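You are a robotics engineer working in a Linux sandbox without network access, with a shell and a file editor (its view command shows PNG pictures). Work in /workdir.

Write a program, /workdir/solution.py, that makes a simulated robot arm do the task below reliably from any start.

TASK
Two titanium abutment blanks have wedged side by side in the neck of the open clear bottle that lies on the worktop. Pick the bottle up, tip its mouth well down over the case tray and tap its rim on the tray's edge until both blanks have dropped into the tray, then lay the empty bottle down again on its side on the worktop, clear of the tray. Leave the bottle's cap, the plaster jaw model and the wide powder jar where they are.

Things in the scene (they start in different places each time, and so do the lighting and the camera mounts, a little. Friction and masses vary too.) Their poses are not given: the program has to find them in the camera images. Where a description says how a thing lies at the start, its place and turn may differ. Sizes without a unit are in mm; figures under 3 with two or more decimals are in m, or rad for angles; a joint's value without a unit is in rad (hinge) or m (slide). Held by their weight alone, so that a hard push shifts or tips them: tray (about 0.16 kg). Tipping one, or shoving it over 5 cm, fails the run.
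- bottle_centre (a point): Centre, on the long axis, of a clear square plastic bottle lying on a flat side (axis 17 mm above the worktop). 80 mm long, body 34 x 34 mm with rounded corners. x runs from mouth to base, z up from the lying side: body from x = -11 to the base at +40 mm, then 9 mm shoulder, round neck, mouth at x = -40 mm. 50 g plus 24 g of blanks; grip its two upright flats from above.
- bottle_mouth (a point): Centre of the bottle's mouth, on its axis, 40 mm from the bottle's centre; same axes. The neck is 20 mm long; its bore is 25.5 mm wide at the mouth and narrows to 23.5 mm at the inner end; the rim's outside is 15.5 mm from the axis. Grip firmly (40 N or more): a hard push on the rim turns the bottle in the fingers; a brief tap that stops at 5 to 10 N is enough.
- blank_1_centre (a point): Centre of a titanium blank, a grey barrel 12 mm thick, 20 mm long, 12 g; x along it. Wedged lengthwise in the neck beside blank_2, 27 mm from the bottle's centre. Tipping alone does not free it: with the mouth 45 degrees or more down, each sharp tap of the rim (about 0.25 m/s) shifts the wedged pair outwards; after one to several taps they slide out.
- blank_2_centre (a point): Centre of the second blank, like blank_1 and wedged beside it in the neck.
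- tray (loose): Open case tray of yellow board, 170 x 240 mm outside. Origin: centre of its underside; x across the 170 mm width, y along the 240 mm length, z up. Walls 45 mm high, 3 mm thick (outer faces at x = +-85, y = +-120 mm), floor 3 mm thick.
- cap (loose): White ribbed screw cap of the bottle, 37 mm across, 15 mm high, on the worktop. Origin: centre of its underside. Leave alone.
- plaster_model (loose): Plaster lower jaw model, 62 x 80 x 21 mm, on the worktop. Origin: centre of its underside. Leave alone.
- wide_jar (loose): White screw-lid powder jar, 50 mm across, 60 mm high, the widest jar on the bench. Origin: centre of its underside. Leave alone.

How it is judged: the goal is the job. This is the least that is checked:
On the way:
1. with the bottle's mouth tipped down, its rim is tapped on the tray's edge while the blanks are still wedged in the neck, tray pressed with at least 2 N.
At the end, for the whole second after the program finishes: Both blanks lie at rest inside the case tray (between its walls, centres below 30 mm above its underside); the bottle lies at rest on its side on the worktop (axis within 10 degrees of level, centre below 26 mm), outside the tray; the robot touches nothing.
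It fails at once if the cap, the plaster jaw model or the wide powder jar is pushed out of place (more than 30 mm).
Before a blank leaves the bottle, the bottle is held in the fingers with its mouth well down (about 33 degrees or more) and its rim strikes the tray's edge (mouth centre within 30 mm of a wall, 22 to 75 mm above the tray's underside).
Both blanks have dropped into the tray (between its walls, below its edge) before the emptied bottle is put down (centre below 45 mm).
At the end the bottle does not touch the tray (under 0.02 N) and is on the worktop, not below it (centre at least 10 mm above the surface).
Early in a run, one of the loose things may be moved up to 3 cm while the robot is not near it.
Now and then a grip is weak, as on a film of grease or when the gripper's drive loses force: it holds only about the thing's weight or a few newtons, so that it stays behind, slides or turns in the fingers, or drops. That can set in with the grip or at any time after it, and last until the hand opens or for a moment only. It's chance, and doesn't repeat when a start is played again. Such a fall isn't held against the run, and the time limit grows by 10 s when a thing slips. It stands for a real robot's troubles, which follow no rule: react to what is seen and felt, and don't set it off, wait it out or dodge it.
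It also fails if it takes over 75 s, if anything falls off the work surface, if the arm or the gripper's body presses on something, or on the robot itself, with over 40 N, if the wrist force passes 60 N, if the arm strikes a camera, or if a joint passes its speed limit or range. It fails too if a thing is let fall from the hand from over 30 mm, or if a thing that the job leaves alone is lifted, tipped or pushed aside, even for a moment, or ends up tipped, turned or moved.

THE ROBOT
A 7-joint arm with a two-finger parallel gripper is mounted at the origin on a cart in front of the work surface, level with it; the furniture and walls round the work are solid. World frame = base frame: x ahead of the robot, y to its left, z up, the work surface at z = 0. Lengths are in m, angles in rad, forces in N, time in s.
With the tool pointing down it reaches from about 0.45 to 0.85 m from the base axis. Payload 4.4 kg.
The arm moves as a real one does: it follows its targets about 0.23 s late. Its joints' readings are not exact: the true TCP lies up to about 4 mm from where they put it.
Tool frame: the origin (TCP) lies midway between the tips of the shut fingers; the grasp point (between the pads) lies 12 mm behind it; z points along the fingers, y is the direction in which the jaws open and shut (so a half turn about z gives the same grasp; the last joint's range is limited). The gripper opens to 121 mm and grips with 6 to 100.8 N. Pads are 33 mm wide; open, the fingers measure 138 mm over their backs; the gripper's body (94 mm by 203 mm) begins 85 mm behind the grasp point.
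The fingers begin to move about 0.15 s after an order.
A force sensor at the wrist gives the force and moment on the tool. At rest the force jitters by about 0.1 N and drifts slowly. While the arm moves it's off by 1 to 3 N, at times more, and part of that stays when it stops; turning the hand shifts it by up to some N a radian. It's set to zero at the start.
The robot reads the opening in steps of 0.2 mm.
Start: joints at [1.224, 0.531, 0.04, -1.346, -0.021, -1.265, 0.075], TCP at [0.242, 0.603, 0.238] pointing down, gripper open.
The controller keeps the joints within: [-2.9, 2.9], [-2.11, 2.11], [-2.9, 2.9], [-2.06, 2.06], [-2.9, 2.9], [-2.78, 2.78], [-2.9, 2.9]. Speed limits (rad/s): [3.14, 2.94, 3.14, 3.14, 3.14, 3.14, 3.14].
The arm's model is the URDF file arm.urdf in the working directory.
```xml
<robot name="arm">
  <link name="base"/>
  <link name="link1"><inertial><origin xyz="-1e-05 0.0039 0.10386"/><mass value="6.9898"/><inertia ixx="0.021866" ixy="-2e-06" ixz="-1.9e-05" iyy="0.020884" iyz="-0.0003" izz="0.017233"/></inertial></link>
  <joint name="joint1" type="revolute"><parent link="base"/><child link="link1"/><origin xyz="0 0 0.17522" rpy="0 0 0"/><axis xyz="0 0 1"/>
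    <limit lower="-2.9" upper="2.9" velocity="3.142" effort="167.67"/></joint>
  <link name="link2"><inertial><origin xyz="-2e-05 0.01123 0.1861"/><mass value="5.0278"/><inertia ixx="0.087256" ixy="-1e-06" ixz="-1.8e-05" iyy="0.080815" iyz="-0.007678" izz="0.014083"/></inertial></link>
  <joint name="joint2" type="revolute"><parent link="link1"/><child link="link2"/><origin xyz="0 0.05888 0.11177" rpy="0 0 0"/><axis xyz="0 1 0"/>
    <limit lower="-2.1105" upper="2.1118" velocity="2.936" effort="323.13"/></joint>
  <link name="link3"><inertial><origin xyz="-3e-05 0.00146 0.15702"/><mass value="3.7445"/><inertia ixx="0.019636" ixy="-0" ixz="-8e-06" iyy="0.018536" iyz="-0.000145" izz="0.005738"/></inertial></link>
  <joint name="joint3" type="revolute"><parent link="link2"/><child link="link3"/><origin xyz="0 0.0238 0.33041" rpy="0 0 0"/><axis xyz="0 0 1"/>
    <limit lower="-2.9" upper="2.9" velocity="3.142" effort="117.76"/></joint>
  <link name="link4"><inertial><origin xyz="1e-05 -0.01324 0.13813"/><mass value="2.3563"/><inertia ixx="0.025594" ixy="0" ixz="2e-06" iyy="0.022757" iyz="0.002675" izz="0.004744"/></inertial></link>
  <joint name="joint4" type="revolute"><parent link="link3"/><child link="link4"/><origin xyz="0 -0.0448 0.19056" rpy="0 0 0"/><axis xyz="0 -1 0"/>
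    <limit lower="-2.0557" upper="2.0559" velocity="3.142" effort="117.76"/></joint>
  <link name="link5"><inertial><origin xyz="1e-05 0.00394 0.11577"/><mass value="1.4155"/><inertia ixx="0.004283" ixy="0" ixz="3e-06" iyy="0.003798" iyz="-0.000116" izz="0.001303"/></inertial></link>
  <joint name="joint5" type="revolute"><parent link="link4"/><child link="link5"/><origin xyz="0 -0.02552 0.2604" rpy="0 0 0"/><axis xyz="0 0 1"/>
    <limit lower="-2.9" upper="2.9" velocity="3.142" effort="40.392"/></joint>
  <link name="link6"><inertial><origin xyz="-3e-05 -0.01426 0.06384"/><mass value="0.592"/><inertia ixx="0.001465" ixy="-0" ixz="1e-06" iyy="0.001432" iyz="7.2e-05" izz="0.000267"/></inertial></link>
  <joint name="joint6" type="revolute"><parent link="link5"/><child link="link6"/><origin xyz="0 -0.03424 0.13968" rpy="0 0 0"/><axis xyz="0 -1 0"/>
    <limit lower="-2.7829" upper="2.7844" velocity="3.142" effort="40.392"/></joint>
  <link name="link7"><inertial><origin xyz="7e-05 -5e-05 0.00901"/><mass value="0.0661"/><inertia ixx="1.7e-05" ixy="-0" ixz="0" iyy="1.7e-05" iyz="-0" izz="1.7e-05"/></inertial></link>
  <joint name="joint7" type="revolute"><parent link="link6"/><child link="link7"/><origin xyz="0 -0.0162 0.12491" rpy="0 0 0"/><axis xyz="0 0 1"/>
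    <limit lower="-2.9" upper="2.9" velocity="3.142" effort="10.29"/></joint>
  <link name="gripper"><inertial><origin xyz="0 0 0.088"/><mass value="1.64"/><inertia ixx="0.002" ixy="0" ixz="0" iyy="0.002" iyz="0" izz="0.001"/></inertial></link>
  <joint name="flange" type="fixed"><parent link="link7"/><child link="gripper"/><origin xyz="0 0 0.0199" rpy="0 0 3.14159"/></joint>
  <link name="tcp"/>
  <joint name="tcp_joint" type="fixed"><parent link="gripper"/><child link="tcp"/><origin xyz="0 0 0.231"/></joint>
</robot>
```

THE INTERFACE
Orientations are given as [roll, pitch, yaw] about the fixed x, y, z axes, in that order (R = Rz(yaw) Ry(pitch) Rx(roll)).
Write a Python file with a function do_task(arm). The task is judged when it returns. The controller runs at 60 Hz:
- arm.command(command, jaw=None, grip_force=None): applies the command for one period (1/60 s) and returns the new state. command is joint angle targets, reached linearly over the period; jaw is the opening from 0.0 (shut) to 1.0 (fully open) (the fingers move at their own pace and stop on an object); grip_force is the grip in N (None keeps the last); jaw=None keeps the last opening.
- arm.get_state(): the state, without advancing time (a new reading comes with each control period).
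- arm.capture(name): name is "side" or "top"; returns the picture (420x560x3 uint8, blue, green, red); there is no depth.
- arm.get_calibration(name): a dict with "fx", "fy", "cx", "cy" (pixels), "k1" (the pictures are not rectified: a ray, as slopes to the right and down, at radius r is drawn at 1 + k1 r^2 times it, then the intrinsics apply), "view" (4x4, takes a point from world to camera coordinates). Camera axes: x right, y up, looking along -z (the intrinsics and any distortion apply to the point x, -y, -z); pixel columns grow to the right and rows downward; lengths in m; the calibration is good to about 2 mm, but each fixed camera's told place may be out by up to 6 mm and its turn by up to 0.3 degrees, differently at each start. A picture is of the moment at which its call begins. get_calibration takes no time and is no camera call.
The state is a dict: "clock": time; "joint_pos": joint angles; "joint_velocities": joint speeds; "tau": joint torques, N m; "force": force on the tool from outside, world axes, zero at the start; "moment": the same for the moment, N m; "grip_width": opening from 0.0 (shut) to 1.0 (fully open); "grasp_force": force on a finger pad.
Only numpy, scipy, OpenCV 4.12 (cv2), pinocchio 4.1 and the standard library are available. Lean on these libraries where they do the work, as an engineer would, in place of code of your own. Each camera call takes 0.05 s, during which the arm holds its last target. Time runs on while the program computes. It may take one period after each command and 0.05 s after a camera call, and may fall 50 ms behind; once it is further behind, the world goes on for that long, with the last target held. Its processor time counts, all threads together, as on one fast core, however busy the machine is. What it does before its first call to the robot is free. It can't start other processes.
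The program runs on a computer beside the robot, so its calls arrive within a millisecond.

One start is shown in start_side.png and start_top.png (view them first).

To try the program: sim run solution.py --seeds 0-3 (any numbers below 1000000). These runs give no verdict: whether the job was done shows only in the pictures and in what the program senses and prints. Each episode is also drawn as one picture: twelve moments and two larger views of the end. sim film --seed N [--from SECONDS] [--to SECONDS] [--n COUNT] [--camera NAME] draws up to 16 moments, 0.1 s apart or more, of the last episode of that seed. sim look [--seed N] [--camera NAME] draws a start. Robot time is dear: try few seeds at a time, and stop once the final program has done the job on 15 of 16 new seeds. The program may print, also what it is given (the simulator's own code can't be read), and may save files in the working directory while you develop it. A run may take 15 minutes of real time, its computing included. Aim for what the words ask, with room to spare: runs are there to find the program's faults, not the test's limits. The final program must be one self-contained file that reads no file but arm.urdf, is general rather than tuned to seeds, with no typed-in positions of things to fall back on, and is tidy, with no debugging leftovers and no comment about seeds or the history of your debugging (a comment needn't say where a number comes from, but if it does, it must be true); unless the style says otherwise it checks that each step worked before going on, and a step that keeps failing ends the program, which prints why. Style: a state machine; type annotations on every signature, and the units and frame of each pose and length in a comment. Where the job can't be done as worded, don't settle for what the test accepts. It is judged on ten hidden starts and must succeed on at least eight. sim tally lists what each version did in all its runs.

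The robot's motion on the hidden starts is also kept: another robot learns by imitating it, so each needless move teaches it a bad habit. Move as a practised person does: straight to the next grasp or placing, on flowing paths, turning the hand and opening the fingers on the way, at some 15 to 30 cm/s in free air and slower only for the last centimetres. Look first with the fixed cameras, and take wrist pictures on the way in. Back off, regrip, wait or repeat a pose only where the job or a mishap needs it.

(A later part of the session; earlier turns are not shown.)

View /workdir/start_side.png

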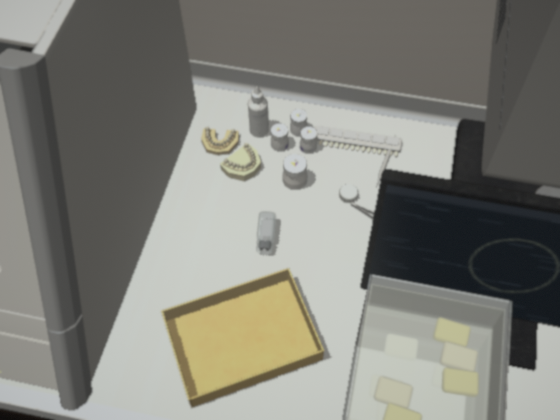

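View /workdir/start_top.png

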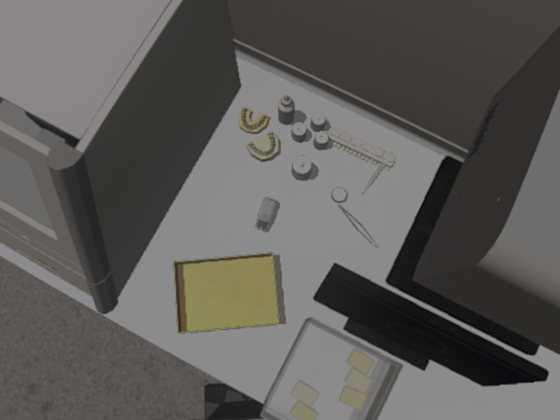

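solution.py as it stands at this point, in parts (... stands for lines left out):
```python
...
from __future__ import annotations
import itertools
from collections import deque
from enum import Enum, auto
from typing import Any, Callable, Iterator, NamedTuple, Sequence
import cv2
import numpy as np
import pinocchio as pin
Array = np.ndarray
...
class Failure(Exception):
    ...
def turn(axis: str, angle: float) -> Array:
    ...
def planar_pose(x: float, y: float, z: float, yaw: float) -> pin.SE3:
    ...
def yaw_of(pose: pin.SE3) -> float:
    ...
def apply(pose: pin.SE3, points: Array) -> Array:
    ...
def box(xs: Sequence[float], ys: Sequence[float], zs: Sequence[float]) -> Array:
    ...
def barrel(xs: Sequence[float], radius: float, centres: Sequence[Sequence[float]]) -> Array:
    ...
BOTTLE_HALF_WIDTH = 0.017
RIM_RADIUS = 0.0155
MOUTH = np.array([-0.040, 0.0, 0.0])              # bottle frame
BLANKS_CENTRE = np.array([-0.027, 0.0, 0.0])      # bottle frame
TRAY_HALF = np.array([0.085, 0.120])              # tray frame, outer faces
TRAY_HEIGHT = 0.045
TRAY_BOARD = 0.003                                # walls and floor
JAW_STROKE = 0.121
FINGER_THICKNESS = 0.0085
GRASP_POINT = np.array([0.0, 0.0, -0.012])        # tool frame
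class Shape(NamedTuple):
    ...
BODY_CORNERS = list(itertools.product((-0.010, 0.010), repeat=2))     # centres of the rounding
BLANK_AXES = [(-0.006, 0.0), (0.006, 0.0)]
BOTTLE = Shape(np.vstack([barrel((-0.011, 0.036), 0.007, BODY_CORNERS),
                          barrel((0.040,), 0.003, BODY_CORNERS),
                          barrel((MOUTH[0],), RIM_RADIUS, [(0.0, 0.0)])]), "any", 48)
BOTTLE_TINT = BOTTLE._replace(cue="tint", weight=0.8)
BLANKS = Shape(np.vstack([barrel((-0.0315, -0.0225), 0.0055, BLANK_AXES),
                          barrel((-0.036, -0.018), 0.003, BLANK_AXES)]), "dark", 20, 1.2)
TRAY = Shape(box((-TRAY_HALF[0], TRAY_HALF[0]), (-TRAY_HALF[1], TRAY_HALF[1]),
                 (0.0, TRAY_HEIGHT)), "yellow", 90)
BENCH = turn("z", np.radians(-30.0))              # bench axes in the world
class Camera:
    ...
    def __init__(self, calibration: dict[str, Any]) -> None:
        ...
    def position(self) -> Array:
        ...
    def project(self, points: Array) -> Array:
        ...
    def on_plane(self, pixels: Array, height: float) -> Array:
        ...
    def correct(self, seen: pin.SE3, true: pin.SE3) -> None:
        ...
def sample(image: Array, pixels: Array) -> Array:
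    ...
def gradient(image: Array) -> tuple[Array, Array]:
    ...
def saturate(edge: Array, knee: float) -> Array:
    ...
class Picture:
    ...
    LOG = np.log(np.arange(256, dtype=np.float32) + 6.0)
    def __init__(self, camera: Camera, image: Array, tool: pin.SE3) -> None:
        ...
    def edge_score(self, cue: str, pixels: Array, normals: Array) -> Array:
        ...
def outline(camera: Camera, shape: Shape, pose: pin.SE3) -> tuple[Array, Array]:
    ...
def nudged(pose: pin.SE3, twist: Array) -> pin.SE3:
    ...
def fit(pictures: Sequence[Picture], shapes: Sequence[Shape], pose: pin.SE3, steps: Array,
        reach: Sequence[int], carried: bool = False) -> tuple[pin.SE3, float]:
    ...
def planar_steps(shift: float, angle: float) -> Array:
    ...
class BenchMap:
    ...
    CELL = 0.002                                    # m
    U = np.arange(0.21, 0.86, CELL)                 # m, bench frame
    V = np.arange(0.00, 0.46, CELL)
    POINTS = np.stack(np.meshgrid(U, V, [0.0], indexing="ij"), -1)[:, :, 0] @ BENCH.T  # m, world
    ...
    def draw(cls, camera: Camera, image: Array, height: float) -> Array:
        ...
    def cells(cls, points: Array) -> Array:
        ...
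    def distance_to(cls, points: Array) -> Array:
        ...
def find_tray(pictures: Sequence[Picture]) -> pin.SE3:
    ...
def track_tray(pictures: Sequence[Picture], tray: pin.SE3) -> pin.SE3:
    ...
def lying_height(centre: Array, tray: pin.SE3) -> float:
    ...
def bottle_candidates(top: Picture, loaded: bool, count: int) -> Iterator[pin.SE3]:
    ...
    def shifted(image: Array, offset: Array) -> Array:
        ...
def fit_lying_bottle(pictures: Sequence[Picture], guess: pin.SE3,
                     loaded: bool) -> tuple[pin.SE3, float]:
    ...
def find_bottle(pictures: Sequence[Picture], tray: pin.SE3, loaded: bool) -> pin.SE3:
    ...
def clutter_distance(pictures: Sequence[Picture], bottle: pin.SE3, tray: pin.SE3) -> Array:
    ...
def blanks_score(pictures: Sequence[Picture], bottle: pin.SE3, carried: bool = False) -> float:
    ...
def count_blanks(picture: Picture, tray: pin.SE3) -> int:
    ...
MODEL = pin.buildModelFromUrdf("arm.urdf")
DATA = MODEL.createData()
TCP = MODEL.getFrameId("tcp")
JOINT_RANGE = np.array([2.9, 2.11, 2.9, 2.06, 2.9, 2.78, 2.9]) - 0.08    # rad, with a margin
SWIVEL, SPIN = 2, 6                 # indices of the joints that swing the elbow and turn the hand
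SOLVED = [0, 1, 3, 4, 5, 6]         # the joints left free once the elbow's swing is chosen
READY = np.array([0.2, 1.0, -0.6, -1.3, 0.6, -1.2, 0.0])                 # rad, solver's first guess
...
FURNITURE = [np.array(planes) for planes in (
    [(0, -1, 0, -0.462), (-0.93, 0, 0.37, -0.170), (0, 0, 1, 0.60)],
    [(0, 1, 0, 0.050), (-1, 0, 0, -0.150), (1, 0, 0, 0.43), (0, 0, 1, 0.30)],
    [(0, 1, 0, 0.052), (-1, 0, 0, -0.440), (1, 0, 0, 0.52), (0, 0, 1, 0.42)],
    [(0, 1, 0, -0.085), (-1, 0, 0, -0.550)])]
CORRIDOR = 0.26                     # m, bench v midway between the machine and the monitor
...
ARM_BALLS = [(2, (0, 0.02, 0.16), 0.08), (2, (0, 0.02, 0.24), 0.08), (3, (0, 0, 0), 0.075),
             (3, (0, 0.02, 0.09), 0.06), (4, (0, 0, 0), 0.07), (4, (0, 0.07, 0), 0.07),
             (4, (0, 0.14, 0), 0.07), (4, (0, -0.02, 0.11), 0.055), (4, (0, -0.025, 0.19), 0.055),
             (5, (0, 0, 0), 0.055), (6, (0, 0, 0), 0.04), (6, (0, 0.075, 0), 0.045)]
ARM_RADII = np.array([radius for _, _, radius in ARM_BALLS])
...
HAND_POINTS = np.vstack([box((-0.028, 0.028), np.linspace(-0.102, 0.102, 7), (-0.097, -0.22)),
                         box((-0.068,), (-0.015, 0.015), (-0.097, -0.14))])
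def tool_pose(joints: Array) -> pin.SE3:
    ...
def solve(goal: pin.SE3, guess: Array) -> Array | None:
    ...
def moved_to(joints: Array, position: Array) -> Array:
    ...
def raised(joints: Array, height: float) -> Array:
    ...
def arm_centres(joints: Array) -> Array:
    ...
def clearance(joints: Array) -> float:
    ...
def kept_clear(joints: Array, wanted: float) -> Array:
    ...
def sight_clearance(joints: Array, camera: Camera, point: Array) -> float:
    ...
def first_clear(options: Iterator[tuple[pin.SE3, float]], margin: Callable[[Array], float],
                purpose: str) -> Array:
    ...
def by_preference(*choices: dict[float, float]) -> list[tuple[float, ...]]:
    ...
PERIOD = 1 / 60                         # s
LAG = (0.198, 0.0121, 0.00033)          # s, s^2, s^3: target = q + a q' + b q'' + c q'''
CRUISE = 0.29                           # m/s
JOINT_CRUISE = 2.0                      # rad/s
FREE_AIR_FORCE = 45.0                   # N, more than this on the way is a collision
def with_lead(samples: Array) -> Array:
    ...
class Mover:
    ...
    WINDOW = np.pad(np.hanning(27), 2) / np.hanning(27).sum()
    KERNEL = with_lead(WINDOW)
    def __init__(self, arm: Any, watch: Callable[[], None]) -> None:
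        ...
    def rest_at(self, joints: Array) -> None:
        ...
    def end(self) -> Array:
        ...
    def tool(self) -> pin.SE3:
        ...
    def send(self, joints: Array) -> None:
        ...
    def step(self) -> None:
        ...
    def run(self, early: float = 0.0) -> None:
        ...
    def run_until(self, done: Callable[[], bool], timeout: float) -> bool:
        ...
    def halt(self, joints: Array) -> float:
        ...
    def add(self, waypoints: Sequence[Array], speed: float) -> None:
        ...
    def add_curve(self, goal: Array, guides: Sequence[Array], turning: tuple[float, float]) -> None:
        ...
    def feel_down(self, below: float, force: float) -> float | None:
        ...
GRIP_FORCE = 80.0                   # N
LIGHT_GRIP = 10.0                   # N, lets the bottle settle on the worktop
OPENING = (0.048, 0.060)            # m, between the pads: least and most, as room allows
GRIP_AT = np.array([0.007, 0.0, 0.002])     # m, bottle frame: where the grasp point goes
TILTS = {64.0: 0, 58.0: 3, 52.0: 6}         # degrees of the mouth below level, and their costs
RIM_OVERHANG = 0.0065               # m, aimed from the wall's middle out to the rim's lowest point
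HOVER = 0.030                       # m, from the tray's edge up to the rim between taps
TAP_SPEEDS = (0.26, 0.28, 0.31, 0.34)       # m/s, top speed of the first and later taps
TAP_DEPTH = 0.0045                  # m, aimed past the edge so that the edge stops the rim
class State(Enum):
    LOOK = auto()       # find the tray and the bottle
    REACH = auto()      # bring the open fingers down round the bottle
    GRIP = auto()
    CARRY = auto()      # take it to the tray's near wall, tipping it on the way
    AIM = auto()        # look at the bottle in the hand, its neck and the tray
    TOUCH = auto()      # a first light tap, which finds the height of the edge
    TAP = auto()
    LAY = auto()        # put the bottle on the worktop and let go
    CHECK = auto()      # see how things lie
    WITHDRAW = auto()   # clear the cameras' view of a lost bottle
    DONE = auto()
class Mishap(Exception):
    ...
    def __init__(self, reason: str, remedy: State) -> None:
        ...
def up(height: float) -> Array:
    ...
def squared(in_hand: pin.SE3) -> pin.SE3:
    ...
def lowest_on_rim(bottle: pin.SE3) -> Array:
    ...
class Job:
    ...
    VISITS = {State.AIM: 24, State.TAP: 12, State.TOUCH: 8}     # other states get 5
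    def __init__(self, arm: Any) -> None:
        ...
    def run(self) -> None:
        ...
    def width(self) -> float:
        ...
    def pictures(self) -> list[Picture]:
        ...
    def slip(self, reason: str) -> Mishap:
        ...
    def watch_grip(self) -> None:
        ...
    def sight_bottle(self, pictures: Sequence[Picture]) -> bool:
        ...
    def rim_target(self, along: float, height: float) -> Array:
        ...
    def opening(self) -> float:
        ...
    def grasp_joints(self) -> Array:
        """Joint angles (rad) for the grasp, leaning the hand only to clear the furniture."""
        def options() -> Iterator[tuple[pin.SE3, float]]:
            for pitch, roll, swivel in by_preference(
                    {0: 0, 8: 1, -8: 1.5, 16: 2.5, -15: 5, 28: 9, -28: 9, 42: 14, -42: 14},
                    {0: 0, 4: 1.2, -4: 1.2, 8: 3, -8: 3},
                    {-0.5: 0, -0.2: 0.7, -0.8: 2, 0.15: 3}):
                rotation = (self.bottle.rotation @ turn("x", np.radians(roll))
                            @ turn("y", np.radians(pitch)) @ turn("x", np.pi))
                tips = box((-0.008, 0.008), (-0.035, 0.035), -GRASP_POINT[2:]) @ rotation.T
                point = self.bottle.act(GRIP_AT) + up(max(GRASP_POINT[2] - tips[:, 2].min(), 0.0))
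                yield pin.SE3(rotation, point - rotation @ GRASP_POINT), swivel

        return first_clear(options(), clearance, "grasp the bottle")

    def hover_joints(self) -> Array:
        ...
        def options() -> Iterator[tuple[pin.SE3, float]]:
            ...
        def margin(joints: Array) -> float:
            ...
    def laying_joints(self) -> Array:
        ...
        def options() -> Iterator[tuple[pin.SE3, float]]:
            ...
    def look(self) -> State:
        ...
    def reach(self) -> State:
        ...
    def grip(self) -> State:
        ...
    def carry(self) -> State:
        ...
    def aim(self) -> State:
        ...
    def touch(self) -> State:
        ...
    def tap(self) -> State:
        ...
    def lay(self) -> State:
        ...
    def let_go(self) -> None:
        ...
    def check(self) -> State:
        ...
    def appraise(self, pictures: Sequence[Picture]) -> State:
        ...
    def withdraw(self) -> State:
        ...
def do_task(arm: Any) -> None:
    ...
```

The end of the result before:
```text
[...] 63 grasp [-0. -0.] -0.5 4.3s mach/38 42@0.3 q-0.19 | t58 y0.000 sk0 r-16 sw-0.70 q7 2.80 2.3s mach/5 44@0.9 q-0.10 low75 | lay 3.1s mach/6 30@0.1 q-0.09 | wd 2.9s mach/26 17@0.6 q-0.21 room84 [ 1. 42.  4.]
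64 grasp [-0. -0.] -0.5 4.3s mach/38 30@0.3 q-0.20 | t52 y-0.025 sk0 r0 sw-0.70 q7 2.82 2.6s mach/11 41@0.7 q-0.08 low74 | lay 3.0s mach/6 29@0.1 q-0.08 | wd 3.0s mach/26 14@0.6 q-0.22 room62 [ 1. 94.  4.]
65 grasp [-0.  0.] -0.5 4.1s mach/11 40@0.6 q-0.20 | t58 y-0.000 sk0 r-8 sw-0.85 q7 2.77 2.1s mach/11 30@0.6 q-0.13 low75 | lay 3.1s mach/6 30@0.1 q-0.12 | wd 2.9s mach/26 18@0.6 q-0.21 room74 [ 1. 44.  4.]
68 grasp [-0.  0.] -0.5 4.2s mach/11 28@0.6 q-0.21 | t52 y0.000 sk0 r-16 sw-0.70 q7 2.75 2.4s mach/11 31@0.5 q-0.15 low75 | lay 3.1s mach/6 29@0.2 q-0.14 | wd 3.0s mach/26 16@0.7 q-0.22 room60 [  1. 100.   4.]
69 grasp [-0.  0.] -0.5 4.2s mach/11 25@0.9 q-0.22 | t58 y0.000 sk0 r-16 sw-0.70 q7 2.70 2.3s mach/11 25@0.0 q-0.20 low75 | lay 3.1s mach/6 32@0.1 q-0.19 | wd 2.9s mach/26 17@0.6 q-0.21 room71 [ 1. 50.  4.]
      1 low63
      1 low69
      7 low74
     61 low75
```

```bash
cd /workdir; python - <<'E'
s=open('part_b.py').read()
s=s.replace("{0: 0, 8: 1, -8: 1.5, 16: 2.5, -15: 5, 28: 9, -28: 9, 42: 14, -42: 14}","{14: 0, 7: 1.5, 0: 3, -8: 6, -15: 9, 28: 11, -28: 12, 42: 15, -42: 15}")
s=s.replace('''"""Joint angles (rad) for the grasp, leaning the hand only to clear the furniture."""''','''"""Joint angles (rad) for the grasp. Where there is room, the fingers slant a little
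        towards the mouth, so that the hand has less far to tip."""''')
open('part_b.py','w').write(s)
E
cat part_a.py part_b.py > solution.py; python tp.py 'range(70)' | grep -vE "^(lay|felt)" | sed 's/| wd.*room/room/' > tp.log; grep -E "FAIL| (-[0-9]+|[0-9]|1[0-9])@|t5[0-9]|sk20|q0|q-0.0[0-4]" tp.log; awk '{print $3,$4,$5}' tp.log | sort | uniq -c
```

```text
2 grasp [-0. 14.] -0.2 4.2s mach/11 19@0.6 q-0.24 | t64 y-0.025 sk0 r-8 sw-0.85 q7 2.79 2.1s mach/11 29@0.5 q-0.11 low75 | lay 3.0s bin/26 54@0.0 q-0.11 room91 [1. 4. 4.]
3 grasp [-0. 14.] -0.5 4.1s mach/11 17@0.6 q-0.26 | t64 y0.000 sk0 r-8 sw-0.70 q7 2.74 2.1s mach/6 22@0.0 q-0.16 low75 | lay 3.0s bin/26 34@0.0 q-0.16 room101 [1. 1. 4.]
21 grasp [-0. 14.] -0.5 4.1s mach/11 15@0.5 q-0.27 | t64 y-0.025 sk0 r-8 sw-0.85 q7 2.80 2.1s mach/6 26@0.0 q-0.10 low75 | lay 3.0s mon/27 39@0.3 q-0.10 room49 [1. 4. 5.]
23 grasp [-0. 14.] -0.2 4.2s mach/11 16@0.5 q-0.24 | t64 y0.000 sk0 r-8 sw-0.85 q7 2.80 2.2s mach/11 25@0.0 q-0.10 low75 | lay 3.0s bin/26 66@0.0 q-0.10 room61 [1. 3. 5.]
28 grasp [-0. 14.] -0.5 4.1s mach/11 14@0.5 q-0.28 | t64 y-0.025 sk0 r-16 sw-0.70 q7 2.75 2.1s mach/11 22@0.0 q-0.15 low75 | lay 3.1s mach/11 46@0.1 q-0.15 room128 [1. 3. 4.]
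30 grasp [-0. 14.] -0.5 4.1s mach/11 19@0.6 q-0.26 | t64 y0.000 sk0 r-16 sw-0.70 q7 2.81 2.0s mach/6 29@0.0 q-0.09 low75 | lay 3.1s mach/11 70@0.1 q-0.09 room74 [1. 2. 4.]
32 grasp [-0. -8.] -0.5 4.0s mach/11 24@0.6 q-0.24 | t52 y-0.025 sk0 r0 sw-0.70 q7 2.79 2.6s mach/26 30@0.0 q-0.11 low74 | lay 3.1s mach/6 25@0.2 q-0.11 room73 [ 13. 105.   4.]
36 grasp [-0. 14.] -0.2 4.2s mach/11 19@0.5 q-0.23 | t64 y0.000 sk0 r-16 sw-0.70 q7 2.71 2.1s mach/11 29@0.5 q-0.19 low75 | lay 3.1s mach/11 39@0.1 q-0.18 room107 [1. 2. 4.]
40 grasp [-0. 14.] -0.5 4.1s mach/11 19@0.6 q-0.24 | t64 y0.000 sk0 r-8 sw-0.70 q7 2.82 2.6s mach/11 25@0.0 q-0.08 low75 | lay 3.0s mach/11 31@0.1 q-0.08 room94 [1. 1. 4.]
46 grasp [-0.  7.] -0.5 4.3s mach/11 25@0.6 q-0.22 | t58 y0.000 sk0 r0 sw-0.70 q7 2.71 2.6s mach/11 29@0.6 q-0.19 low74 | lay 3.0s mach/11 32@0.1 q-0.19 room64 [ 1. 46.  4.]
52 grasp [-0. 14.] -0.5 4.0s mach/11 18@0.6 q-0.27 | t64 y-0.025 sk10 r-8 sw-0.85 q7 2.79 2.0s mach/11 39@0.7 q-0.11 low75 | lay 3.0s mach/7 44@0.0 q-0.11 room84 [1. 9. 4.]
53 grasp [-0. -0.] -0.5 4.2s mach/11 24@0.9 q-0.22 | t58 y-0.025 sk0 r-16 sw-0.70 q7 2.65 2.4s mach/11 24@0.0 q-0.25 low75 | lay 3.1s mach/11 29@0.2 q-0.24 room68 [ 3. 54.  4.]
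55 grasp [-0.  0.] -0.5 4.0s mach/11 24@0.9 q-0.21 | t58 y-0.000 sk10 r-16 sw-0.70 q7 2.77 2.7s mach/11 24@0.0 q-0.13 low75 | lay 3.0s mach/6 30@0.1 q-0.12 room52 [ 3. 46.  4.]
57 grasp [-0. 14.] -0.5 4.1s mach/11 19@0.6 q-0.26 | t64 y0.000 sk0 r-8 sw-0.70 q7 2.79 2.1s mach/6 38@0.0 q-0.11 low75 | lay 3.0s bin/26 52@0.0 q-0.11 room75 [1. 1. 4.]
65 grasp [-0. 14.] -0.5 4.1s mach/11 19@0.6 q-0.26 | t64 y-0.000 sk0 r-8 sw-0.85 q7 2.81 2.1s mach/6 34@0.0 q-0.09 low75 | lay 3.0s mach/7 53@0.1 q-0.08 room74 [1. 3. 4.]
68 grasp [-0.  7.] -0.2 4.2s mach/11 20@0.9 q-0.20 | t58 y0.000 sk0 r-16 sw-0.70 q7 2.79 2.3s mach/11 20@0.0 q-0.11 low75 | lay 3.1s mach/6 29@0.2 q-0.11 room60 [ 2. 42.  4.]
69 grasp [-0.  7.] -0.5 4.2s mach/11 19@0.5 q-0.25 | t64 y0.000 sk0 r-16 sw-0.70 q7 2.74 2.3s mach/6 25@0.0 q-0.16 low75 | lay 3.1s mach/6 35@0.1 q-0.16 room71 [2. 2. 4.]
      6 [-0. -0.] -0.5
      1 [-0. -8.] -0.5
      2 [-0. 0.] -0.5
      1 [-0. 0.] 0.15
     21 [-0. 14.] -0.2
     28 [-0. 14.] -0.5
      2 [-0. 7.] -0.2
      9 [-0. 7.] -0.5
```

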